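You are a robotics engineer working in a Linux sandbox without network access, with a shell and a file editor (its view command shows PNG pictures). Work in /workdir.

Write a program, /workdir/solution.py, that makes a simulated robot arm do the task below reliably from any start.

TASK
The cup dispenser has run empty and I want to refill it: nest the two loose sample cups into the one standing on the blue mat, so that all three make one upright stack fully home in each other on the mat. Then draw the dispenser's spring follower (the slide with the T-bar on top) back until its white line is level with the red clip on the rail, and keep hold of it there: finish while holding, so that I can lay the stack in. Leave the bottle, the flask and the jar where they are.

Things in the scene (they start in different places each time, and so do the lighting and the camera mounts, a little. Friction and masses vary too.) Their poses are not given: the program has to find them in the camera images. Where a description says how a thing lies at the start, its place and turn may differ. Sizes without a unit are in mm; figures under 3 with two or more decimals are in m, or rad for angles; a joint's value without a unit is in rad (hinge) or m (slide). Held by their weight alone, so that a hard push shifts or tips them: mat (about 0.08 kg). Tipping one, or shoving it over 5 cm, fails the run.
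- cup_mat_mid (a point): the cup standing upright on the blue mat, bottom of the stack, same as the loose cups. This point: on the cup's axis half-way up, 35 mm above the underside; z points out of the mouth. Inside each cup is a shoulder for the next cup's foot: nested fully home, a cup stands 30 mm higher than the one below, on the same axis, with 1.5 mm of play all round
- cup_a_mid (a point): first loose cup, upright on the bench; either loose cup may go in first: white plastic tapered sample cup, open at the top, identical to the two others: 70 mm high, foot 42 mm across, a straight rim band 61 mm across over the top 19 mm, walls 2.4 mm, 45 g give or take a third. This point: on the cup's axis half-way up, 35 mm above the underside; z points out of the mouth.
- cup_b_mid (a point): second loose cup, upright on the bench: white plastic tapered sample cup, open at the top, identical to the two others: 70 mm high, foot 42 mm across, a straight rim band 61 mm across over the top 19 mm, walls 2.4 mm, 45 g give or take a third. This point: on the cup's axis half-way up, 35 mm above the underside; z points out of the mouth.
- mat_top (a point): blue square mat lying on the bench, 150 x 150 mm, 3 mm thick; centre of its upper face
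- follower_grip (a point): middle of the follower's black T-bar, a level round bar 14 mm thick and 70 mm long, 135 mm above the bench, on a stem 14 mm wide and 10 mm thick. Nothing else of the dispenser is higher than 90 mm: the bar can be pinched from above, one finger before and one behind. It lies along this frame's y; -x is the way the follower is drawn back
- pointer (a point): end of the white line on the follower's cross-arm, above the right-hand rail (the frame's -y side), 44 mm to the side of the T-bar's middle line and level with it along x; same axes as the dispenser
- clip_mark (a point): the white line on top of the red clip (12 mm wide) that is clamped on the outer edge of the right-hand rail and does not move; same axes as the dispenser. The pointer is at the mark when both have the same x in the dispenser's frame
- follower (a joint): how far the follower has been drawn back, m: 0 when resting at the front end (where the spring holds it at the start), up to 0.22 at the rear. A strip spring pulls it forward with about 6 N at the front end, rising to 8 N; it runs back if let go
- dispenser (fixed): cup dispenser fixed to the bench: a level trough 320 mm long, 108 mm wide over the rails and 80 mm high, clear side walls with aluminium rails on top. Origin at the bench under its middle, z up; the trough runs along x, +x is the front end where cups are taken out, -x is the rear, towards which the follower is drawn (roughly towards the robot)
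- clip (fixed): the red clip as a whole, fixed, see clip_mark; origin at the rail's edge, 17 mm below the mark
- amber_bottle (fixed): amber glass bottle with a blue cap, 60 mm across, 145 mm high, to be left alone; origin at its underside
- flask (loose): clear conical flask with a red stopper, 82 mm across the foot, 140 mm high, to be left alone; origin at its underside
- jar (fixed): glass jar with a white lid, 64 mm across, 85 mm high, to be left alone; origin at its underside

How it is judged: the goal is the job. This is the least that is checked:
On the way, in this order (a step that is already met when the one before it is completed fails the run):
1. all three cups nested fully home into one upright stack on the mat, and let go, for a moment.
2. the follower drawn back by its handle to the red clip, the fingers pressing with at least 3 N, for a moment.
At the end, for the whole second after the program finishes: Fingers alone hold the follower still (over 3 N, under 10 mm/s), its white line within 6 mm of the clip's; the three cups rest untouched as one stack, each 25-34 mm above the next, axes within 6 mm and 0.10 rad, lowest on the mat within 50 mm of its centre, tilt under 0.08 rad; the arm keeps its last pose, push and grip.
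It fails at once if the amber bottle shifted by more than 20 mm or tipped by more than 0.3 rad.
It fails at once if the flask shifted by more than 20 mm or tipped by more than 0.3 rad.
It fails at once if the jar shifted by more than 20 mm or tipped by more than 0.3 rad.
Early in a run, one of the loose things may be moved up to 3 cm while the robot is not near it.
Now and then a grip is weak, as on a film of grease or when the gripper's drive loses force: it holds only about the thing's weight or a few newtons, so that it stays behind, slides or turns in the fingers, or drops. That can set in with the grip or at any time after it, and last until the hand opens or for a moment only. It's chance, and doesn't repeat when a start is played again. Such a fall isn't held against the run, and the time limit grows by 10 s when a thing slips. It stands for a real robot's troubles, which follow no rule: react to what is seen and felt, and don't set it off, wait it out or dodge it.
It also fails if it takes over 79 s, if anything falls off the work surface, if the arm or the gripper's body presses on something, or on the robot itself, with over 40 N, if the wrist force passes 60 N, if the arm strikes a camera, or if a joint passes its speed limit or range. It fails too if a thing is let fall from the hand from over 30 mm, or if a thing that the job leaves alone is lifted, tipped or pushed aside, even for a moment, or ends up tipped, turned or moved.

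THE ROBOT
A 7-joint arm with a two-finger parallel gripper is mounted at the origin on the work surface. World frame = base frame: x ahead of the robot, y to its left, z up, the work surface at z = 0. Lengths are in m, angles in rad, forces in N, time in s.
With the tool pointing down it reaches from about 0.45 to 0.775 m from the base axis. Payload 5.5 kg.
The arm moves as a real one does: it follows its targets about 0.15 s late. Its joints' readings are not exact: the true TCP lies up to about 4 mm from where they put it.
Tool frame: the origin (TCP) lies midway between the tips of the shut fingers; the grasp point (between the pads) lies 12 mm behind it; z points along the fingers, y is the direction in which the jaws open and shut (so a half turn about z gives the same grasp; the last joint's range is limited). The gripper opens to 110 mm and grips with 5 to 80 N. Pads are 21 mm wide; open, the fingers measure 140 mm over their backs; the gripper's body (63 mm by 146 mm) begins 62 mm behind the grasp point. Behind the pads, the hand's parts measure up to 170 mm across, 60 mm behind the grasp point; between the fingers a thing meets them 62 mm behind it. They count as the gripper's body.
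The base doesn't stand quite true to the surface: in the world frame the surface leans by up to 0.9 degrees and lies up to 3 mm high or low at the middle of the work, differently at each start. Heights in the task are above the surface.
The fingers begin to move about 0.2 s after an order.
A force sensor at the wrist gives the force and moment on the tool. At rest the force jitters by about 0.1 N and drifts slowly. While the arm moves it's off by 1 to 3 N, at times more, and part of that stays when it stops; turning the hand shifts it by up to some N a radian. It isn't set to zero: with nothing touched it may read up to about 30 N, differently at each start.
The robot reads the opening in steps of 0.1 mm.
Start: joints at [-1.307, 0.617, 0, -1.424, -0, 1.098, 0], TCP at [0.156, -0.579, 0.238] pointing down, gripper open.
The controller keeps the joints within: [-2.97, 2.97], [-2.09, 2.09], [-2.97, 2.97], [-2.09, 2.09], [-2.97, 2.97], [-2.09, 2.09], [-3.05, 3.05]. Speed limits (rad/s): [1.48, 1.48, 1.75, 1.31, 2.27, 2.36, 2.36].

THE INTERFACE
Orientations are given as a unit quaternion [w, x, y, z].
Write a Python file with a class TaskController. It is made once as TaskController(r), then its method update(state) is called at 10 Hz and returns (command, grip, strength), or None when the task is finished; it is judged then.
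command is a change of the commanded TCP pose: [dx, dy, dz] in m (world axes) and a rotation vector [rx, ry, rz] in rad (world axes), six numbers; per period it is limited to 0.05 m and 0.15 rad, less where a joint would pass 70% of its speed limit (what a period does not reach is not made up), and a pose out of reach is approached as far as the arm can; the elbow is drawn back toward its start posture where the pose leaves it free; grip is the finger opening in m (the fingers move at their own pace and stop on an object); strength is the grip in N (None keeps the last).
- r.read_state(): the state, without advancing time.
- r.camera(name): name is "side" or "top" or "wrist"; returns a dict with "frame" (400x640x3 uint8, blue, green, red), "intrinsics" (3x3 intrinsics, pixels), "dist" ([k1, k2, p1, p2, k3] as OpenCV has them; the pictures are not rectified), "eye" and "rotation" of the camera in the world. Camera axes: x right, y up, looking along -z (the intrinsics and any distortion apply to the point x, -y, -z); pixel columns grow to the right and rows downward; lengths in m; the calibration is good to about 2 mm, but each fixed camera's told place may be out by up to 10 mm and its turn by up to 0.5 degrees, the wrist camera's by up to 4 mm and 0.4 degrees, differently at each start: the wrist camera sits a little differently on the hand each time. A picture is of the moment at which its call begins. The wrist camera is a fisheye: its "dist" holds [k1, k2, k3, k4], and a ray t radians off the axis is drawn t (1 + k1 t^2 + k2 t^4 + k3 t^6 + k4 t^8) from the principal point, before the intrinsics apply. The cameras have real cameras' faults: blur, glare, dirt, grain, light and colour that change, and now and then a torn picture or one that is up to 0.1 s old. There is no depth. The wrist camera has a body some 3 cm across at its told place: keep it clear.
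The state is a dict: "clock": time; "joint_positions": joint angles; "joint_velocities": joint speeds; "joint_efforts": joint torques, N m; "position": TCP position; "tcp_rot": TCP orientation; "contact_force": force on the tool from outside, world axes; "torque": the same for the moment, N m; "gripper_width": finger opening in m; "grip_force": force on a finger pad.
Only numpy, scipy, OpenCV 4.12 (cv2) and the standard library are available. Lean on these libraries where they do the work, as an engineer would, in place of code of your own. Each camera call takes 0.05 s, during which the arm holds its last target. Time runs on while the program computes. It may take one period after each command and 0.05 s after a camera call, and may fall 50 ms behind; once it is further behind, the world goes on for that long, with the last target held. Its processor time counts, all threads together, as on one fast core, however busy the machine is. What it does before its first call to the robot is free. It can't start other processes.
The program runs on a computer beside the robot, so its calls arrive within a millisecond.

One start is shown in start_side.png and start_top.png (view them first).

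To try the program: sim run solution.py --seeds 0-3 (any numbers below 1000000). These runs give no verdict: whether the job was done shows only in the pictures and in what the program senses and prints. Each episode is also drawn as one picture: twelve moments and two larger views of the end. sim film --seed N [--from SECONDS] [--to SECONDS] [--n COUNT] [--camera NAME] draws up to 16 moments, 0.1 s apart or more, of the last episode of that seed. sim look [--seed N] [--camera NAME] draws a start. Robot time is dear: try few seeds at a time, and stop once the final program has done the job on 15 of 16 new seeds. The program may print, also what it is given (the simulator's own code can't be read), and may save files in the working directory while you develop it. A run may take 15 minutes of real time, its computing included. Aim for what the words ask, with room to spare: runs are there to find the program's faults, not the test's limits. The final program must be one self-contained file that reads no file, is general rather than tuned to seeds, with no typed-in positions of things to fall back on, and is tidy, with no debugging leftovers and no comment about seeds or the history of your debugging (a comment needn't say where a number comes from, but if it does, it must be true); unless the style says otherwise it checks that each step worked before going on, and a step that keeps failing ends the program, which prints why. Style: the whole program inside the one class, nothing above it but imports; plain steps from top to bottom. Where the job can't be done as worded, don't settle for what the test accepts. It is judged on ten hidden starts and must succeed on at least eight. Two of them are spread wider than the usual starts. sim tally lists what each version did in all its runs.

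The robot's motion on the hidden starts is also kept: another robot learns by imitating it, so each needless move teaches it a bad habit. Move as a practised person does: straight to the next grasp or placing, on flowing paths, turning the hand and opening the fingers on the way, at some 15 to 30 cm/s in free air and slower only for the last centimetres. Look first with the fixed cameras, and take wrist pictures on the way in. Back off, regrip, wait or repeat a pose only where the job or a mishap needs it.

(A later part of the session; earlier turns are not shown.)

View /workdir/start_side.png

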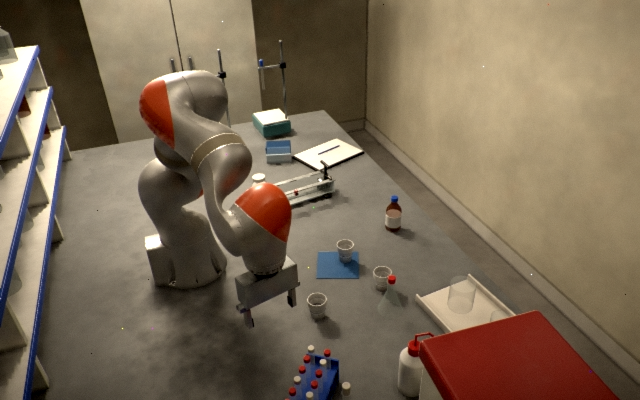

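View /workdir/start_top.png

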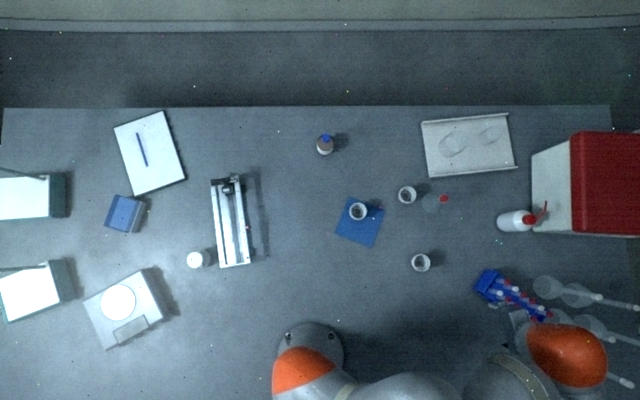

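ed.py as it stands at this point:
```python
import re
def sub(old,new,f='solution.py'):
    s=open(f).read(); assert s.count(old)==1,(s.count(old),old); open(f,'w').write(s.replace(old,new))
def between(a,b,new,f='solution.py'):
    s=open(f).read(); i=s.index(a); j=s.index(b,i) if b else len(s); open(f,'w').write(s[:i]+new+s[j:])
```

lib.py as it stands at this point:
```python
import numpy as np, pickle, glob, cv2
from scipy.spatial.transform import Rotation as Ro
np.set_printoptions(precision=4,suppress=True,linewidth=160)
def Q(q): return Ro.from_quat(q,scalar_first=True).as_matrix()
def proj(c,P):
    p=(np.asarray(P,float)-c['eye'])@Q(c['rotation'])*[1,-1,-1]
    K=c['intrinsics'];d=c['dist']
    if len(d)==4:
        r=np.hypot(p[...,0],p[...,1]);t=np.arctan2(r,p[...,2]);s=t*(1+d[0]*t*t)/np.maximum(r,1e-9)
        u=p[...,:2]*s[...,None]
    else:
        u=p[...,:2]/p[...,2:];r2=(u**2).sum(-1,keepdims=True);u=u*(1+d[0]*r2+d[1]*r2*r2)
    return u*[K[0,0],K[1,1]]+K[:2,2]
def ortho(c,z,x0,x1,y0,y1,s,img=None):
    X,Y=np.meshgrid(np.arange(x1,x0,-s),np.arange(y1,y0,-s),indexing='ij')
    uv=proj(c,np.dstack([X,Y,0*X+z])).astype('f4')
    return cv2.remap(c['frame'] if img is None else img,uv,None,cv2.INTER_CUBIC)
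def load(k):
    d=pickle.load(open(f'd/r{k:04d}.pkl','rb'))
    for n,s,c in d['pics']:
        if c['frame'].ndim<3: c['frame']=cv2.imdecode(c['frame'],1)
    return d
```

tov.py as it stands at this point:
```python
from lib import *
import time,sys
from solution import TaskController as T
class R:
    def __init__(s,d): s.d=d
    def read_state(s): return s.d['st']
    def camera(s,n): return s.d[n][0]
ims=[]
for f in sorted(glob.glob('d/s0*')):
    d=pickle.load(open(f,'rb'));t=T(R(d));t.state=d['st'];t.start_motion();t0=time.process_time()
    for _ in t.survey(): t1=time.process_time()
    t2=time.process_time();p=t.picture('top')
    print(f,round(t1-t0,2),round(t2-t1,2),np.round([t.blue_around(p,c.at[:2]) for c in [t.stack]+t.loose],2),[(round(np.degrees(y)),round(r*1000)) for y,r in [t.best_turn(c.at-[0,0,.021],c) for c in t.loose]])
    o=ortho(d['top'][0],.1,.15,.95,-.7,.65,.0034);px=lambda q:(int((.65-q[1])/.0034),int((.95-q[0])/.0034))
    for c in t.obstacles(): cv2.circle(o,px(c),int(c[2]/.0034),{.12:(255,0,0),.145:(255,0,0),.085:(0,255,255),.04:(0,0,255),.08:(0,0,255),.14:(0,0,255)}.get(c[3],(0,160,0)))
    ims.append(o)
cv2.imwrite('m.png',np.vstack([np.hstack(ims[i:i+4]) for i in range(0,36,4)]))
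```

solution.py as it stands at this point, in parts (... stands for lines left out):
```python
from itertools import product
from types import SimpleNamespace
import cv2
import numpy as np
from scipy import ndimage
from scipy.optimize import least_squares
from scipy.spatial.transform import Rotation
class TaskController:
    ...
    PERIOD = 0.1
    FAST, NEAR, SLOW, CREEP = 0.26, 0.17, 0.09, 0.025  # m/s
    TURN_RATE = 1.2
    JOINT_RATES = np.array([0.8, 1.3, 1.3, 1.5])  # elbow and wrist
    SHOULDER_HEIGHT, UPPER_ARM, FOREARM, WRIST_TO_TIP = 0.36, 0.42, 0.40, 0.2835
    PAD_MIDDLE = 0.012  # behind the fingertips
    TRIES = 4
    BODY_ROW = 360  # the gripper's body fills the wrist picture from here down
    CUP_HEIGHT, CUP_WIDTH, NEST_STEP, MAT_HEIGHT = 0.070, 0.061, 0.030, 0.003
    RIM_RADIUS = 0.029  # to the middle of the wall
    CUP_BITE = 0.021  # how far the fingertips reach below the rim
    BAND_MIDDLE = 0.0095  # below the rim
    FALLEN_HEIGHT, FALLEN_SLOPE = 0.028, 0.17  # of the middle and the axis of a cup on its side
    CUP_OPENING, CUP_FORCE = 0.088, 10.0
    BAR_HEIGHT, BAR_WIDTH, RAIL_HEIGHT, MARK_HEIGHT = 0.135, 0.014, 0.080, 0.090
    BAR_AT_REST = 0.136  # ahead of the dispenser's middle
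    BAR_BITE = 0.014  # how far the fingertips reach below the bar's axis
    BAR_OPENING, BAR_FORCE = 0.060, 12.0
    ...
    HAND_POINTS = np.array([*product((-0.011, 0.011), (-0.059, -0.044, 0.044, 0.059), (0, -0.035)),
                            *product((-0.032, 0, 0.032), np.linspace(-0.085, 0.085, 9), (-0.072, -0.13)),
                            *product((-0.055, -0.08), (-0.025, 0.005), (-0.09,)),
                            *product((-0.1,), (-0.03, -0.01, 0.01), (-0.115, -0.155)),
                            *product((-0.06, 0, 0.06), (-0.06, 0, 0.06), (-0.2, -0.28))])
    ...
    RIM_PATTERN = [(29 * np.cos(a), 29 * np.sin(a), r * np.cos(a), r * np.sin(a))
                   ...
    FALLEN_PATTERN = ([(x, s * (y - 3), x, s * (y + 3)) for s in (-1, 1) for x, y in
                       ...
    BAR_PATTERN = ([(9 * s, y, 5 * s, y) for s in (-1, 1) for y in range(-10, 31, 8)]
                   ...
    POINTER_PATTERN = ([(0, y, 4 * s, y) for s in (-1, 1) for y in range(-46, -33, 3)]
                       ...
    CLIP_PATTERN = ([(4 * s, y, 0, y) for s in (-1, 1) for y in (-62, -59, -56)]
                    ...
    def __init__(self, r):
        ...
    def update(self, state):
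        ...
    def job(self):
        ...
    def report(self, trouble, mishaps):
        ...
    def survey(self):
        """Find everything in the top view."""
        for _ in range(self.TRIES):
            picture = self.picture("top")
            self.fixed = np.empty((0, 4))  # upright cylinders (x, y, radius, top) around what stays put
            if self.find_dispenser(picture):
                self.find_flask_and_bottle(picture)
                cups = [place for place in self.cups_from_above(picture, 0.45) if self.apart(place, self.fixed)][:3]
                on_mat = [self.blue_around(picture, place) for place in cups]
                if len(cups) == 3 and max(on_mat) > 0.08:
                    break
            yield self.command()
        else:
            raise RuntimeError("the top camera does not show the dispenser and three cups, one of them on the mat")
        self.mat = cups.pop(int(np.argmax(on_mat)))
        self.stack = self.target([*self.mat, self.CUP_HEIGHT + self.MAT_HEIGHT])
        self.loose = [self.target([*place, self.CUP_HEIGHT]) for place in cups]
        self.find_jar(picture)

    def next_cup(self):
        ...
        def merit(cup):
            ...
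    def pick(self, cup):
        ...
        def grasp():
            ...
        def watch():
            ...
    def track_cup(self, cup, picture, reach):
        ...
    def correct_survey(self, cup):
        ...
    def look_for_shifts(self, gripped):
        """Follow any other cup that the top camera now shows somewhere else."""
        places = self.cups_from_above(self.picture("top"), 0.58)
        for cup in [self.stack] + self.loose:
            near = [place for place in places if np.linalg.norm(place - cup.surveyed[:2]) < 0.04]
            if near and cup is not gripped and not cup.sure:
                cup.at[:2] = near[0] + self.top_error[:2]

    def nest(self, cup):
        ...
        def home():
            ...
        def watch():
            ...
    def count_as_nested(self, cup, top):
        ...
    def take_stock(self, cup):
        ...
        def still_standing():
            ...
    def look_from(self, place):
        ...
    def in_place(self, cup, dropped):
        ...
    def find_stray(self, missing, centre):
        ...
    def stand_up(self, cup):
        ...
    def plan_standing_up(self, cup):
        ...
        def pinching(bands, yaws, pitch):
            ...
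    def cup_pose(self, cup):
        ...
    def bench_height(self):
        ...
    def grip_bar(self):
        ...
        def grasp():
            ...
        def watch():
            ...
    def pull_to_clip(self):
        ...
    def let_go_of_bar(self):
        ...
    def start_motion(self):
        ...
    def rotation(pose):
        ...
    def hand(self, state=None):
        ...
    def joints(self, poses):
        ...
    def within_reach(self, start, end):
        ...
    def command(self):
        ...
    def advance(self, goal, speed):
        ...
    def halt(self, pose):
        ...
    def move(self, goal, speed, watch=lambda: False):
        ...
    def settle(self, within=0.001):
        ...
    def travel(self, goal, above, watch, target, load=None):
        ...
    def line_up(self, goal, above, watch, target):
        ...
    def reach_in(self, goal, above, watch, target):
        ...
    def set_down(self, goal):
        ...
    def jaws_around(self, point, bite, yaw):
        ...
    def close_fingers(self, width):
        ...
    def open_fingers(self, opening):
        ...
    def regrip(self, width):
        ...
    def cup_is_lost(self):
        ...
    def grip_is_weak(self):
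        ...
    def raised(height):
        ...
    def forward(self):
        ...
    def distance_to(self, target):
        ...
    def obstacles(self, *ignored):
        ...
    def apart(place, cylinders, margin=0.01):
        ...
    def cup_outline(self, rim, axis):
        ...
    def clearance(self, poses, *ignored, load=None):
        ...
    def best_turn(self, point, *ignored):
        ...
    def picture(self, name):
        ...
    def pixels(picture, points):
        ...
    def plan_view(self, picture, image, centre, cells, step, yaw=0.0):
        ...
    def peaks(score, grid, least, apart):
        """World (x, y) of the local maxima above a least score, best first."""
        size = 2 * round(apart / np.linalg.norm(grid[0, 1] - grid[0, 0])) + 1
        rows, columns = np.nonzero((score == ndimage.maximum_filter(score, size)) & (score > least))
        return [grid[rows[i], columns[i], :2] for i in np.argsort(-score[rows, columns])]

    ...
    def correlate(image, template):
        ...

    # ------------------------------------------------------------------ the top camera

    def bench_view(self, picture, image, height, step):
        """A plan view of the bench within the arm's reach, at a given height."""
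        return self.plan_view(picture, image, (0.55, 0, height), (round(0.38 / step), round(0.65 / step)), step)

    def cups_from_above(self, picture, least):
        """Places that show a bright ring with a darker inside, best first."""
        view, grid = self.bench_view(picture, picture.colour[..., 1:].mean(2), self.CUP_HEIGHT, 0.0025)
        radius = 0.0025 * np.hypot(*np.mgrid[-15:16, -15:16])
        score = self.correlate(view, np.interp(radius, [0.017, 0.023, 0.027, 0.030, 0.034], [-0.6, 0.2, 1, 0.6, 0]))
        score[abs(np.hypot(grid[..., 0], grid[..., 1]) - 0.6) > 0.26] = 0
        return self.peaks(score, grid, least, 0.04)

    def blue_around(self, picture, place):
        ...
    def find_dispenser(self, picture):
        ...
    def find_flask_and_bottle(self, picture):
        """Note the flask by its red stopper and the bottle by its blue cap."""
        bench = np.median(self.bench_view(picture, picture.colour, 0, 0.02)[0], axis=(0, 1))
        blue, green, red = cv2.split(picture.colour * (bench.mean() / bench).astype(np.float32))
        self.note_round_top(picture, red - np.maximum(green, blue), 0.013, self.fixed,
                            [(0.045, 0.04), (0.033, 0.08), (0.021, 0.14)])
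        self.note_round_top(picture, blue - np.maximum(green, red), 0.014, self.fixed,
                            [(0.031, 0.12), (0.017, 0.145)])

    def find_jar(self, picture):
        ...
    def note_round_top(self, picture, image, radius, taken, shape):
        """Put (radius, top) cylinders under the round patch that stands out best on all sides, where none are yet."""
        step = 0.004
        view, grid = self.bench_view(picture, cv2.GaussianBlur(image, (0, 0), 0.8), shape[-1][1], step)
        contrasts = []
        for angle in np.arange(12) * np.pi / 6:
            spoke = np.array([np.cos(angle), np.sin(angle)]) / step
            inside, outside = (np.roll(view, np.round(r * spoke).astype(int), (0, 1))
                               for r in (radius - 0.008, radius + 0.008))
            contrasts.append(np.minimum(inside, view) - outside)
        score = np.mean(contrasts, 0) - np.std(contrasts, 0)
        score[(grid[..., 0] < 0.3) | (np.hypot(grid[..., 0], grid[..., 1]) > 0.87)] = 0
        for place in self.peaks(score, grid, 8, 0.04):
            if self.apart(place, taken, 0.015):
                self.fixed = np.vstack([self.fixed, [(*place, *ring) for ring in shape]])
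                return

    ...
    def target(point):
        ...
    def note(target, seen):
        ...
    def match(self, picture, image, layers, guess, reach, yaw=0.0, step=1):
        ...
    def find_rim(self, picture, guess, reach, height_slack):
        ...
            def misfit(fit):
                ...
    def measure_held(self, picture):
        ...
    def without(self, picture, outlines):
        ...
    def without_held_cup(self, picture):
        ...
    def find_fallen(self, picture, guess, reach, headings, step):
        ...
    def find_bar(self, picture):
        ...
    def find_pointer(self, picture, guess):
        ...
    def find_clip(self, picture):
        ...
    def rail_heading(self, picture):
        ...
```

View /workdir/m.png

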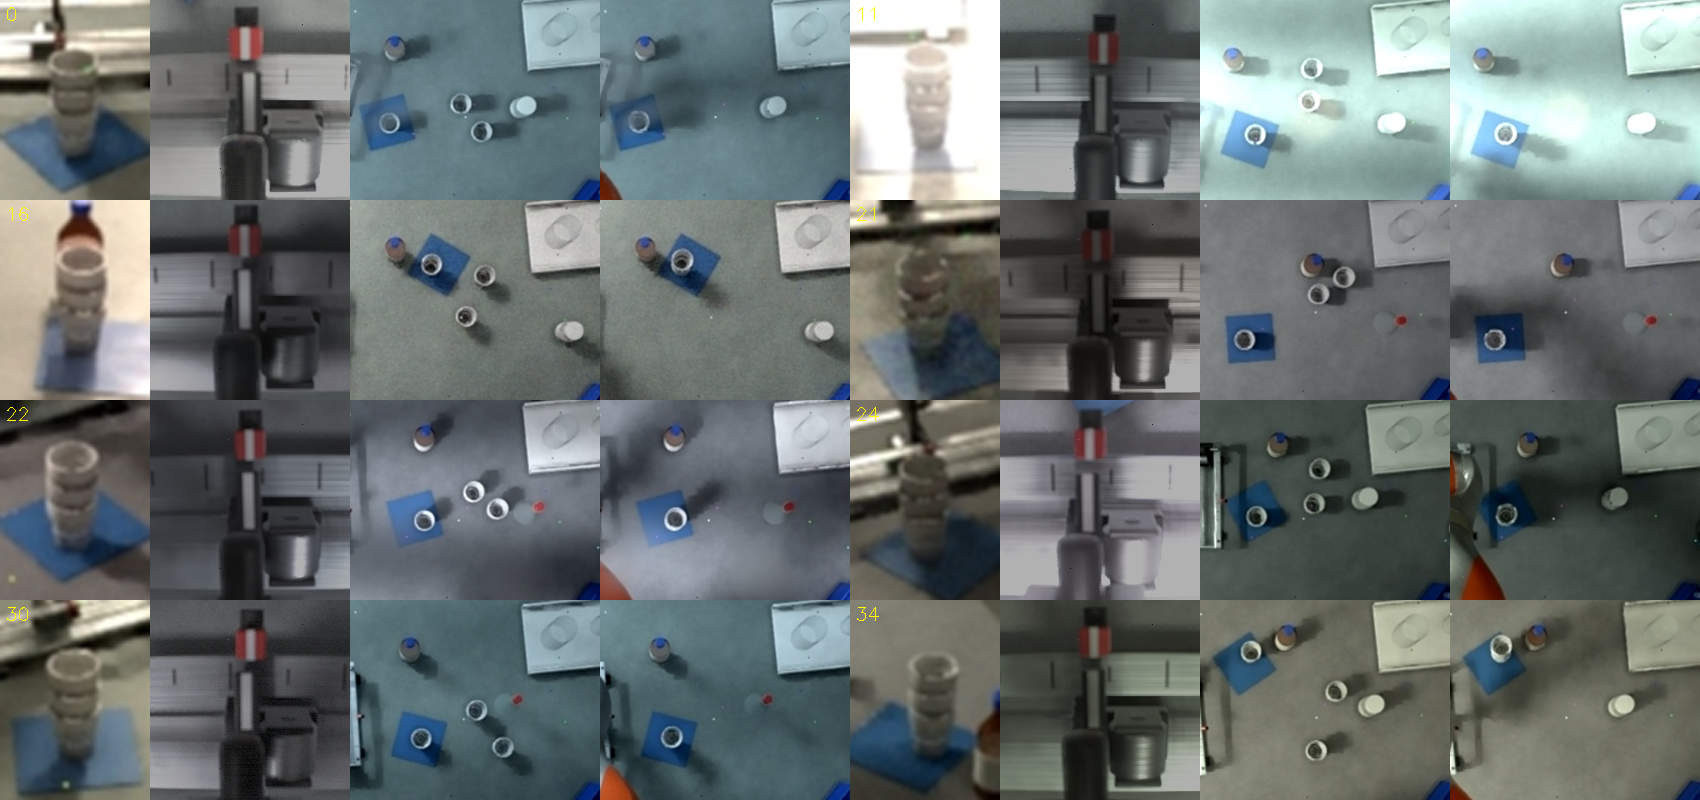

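```bash
cd /workdir; python3 - <<'E'
from ed import *
sub('''                self.find_flask_and_bottle(picture)
                cups = [place for place in self.cups_from_above(picture, 0.45) if self.apart(place, self.fixed)][:3]
''','''                self.find_flask_and_bottle(picture)
                cups = [place for place, score in self.cups_from_above(picture)
                        if score > 0.63 or self.apart(place, self.fixed)][:3]
''')
sub('places = self.cups_from_above(self.picture("top"), 0.58)','places = [place for place, score in self.cups_from_above(self.picture("top")) if score > 0.58]')
sub('''def cups_from_above(self, picture, least):
        """Places that show a bright ring with a darker inside, best first."""''','''def cups_from_above(self, picture):
        """Places that show a bright ring with a darker inside, with their scores, best first."""''')
sub("self.peaks(score, grid, least, 0.04)","self.peaks(score, grid, 0.45, 0.04)")
sub("World (x, y) of the local maxima above a least score, best first.","World (x, y) and score of each local maximum above a least score, best first.")
sub("[grid[rows[i], columns[i], :2] for i in np.argsort(-score[rows, columns])]","sorted(zip(grid[rows, columns, :2], score[rows, columns]), key=lambda peak: -peak[1])")
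sub("for place in self.peaks(score, grid, 8","for place, _ in self.peaks(score, grid, 8")
sub("red - np.maximum(green, blue), 0.013","np.maximum(red - np.maximum(green, blue), 0), 0.013")
sub("blue - np.maximum(green, red), 0.014","np.maximum(blue - np.maximum(green, red), 0), 0.014")
E
cat > tov.py <<'E'
from lib import *
import time,sys
from solution import TaskController as T
class R:
    def read_state(s): return s.st
    def camera(s,n): return s.c
ims=[];r=R()
for f in sorted(glob.glob('d/s0*')):
    d=pickle.load(open(f,'rb'));res=[]
    for r.c in d['top']:
        r.st=d['st'];t=T(r);t.state=r.st;t.start_motion();list(t.survey());res.append(t.obstacles()[:,:2].sum(0))
    print(f[3:7],len(t.fixed),round(np.ptp(res,axis=0).max(),3),end=' | ')
    o=ortho(r.c,.1,.15,.95,-.7,.65,.0034);px=lambda q:(int((.65-q[1])/.0034),int((.95-q[0])/.0034))
    for c in t.obstacles(): cv2.circle(o,px(c),int(c[2]/.0034),{.12:(255,0,0),.145:(255,0,0),.085:(0,255,255),.04:(0,0,255),.08:(0,0,255),.14:(0,0,255)}.get(c[3],(0,160,0)))
    ims.append(o)
cv2.imwrite('m.png',np.vstack([np.hstack(ims[i:i+4]) for i in range(0,36,4)]))
E
python3 tov.py
```

View /workdir/m.png

```text
0000 13 0.0 | 0001 13 0.0 | 0002 13 0.0 | 0003 13 0.0 | 0004 13 0.0 | 0005 13 0.0 | 0006 13 0.0 | 0007 13 0.0 | 0008 13 0.0 | 0009 12 0.0 | 0010 13 0.0 | 0011 13 1.795 | 0012 13 0.012 | 0013 13 0.0 | 0014 13 0.008 | 0015 13 0.0 | 0016 13 0.003 | 0017 13 0.004 | 0018 13 0.0 | 0019 13 0.0 | 0020 13 0.0 | 0021 13 0.008 | 0022 13 0.011 | 0023 13 0.0 | 0024 13 0.0 | 0025 13 0.008 | 0026 13 0.0 | 0027 13 0.0 | 0028 13 0.0 | 0029 13 0.0 | 0030 13 0.0 | 0031 13 0.035 | 0032 13 0.004 | 0033 13 0.0 | 0034 13 0.002 | 0035 13 0.012 |
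```

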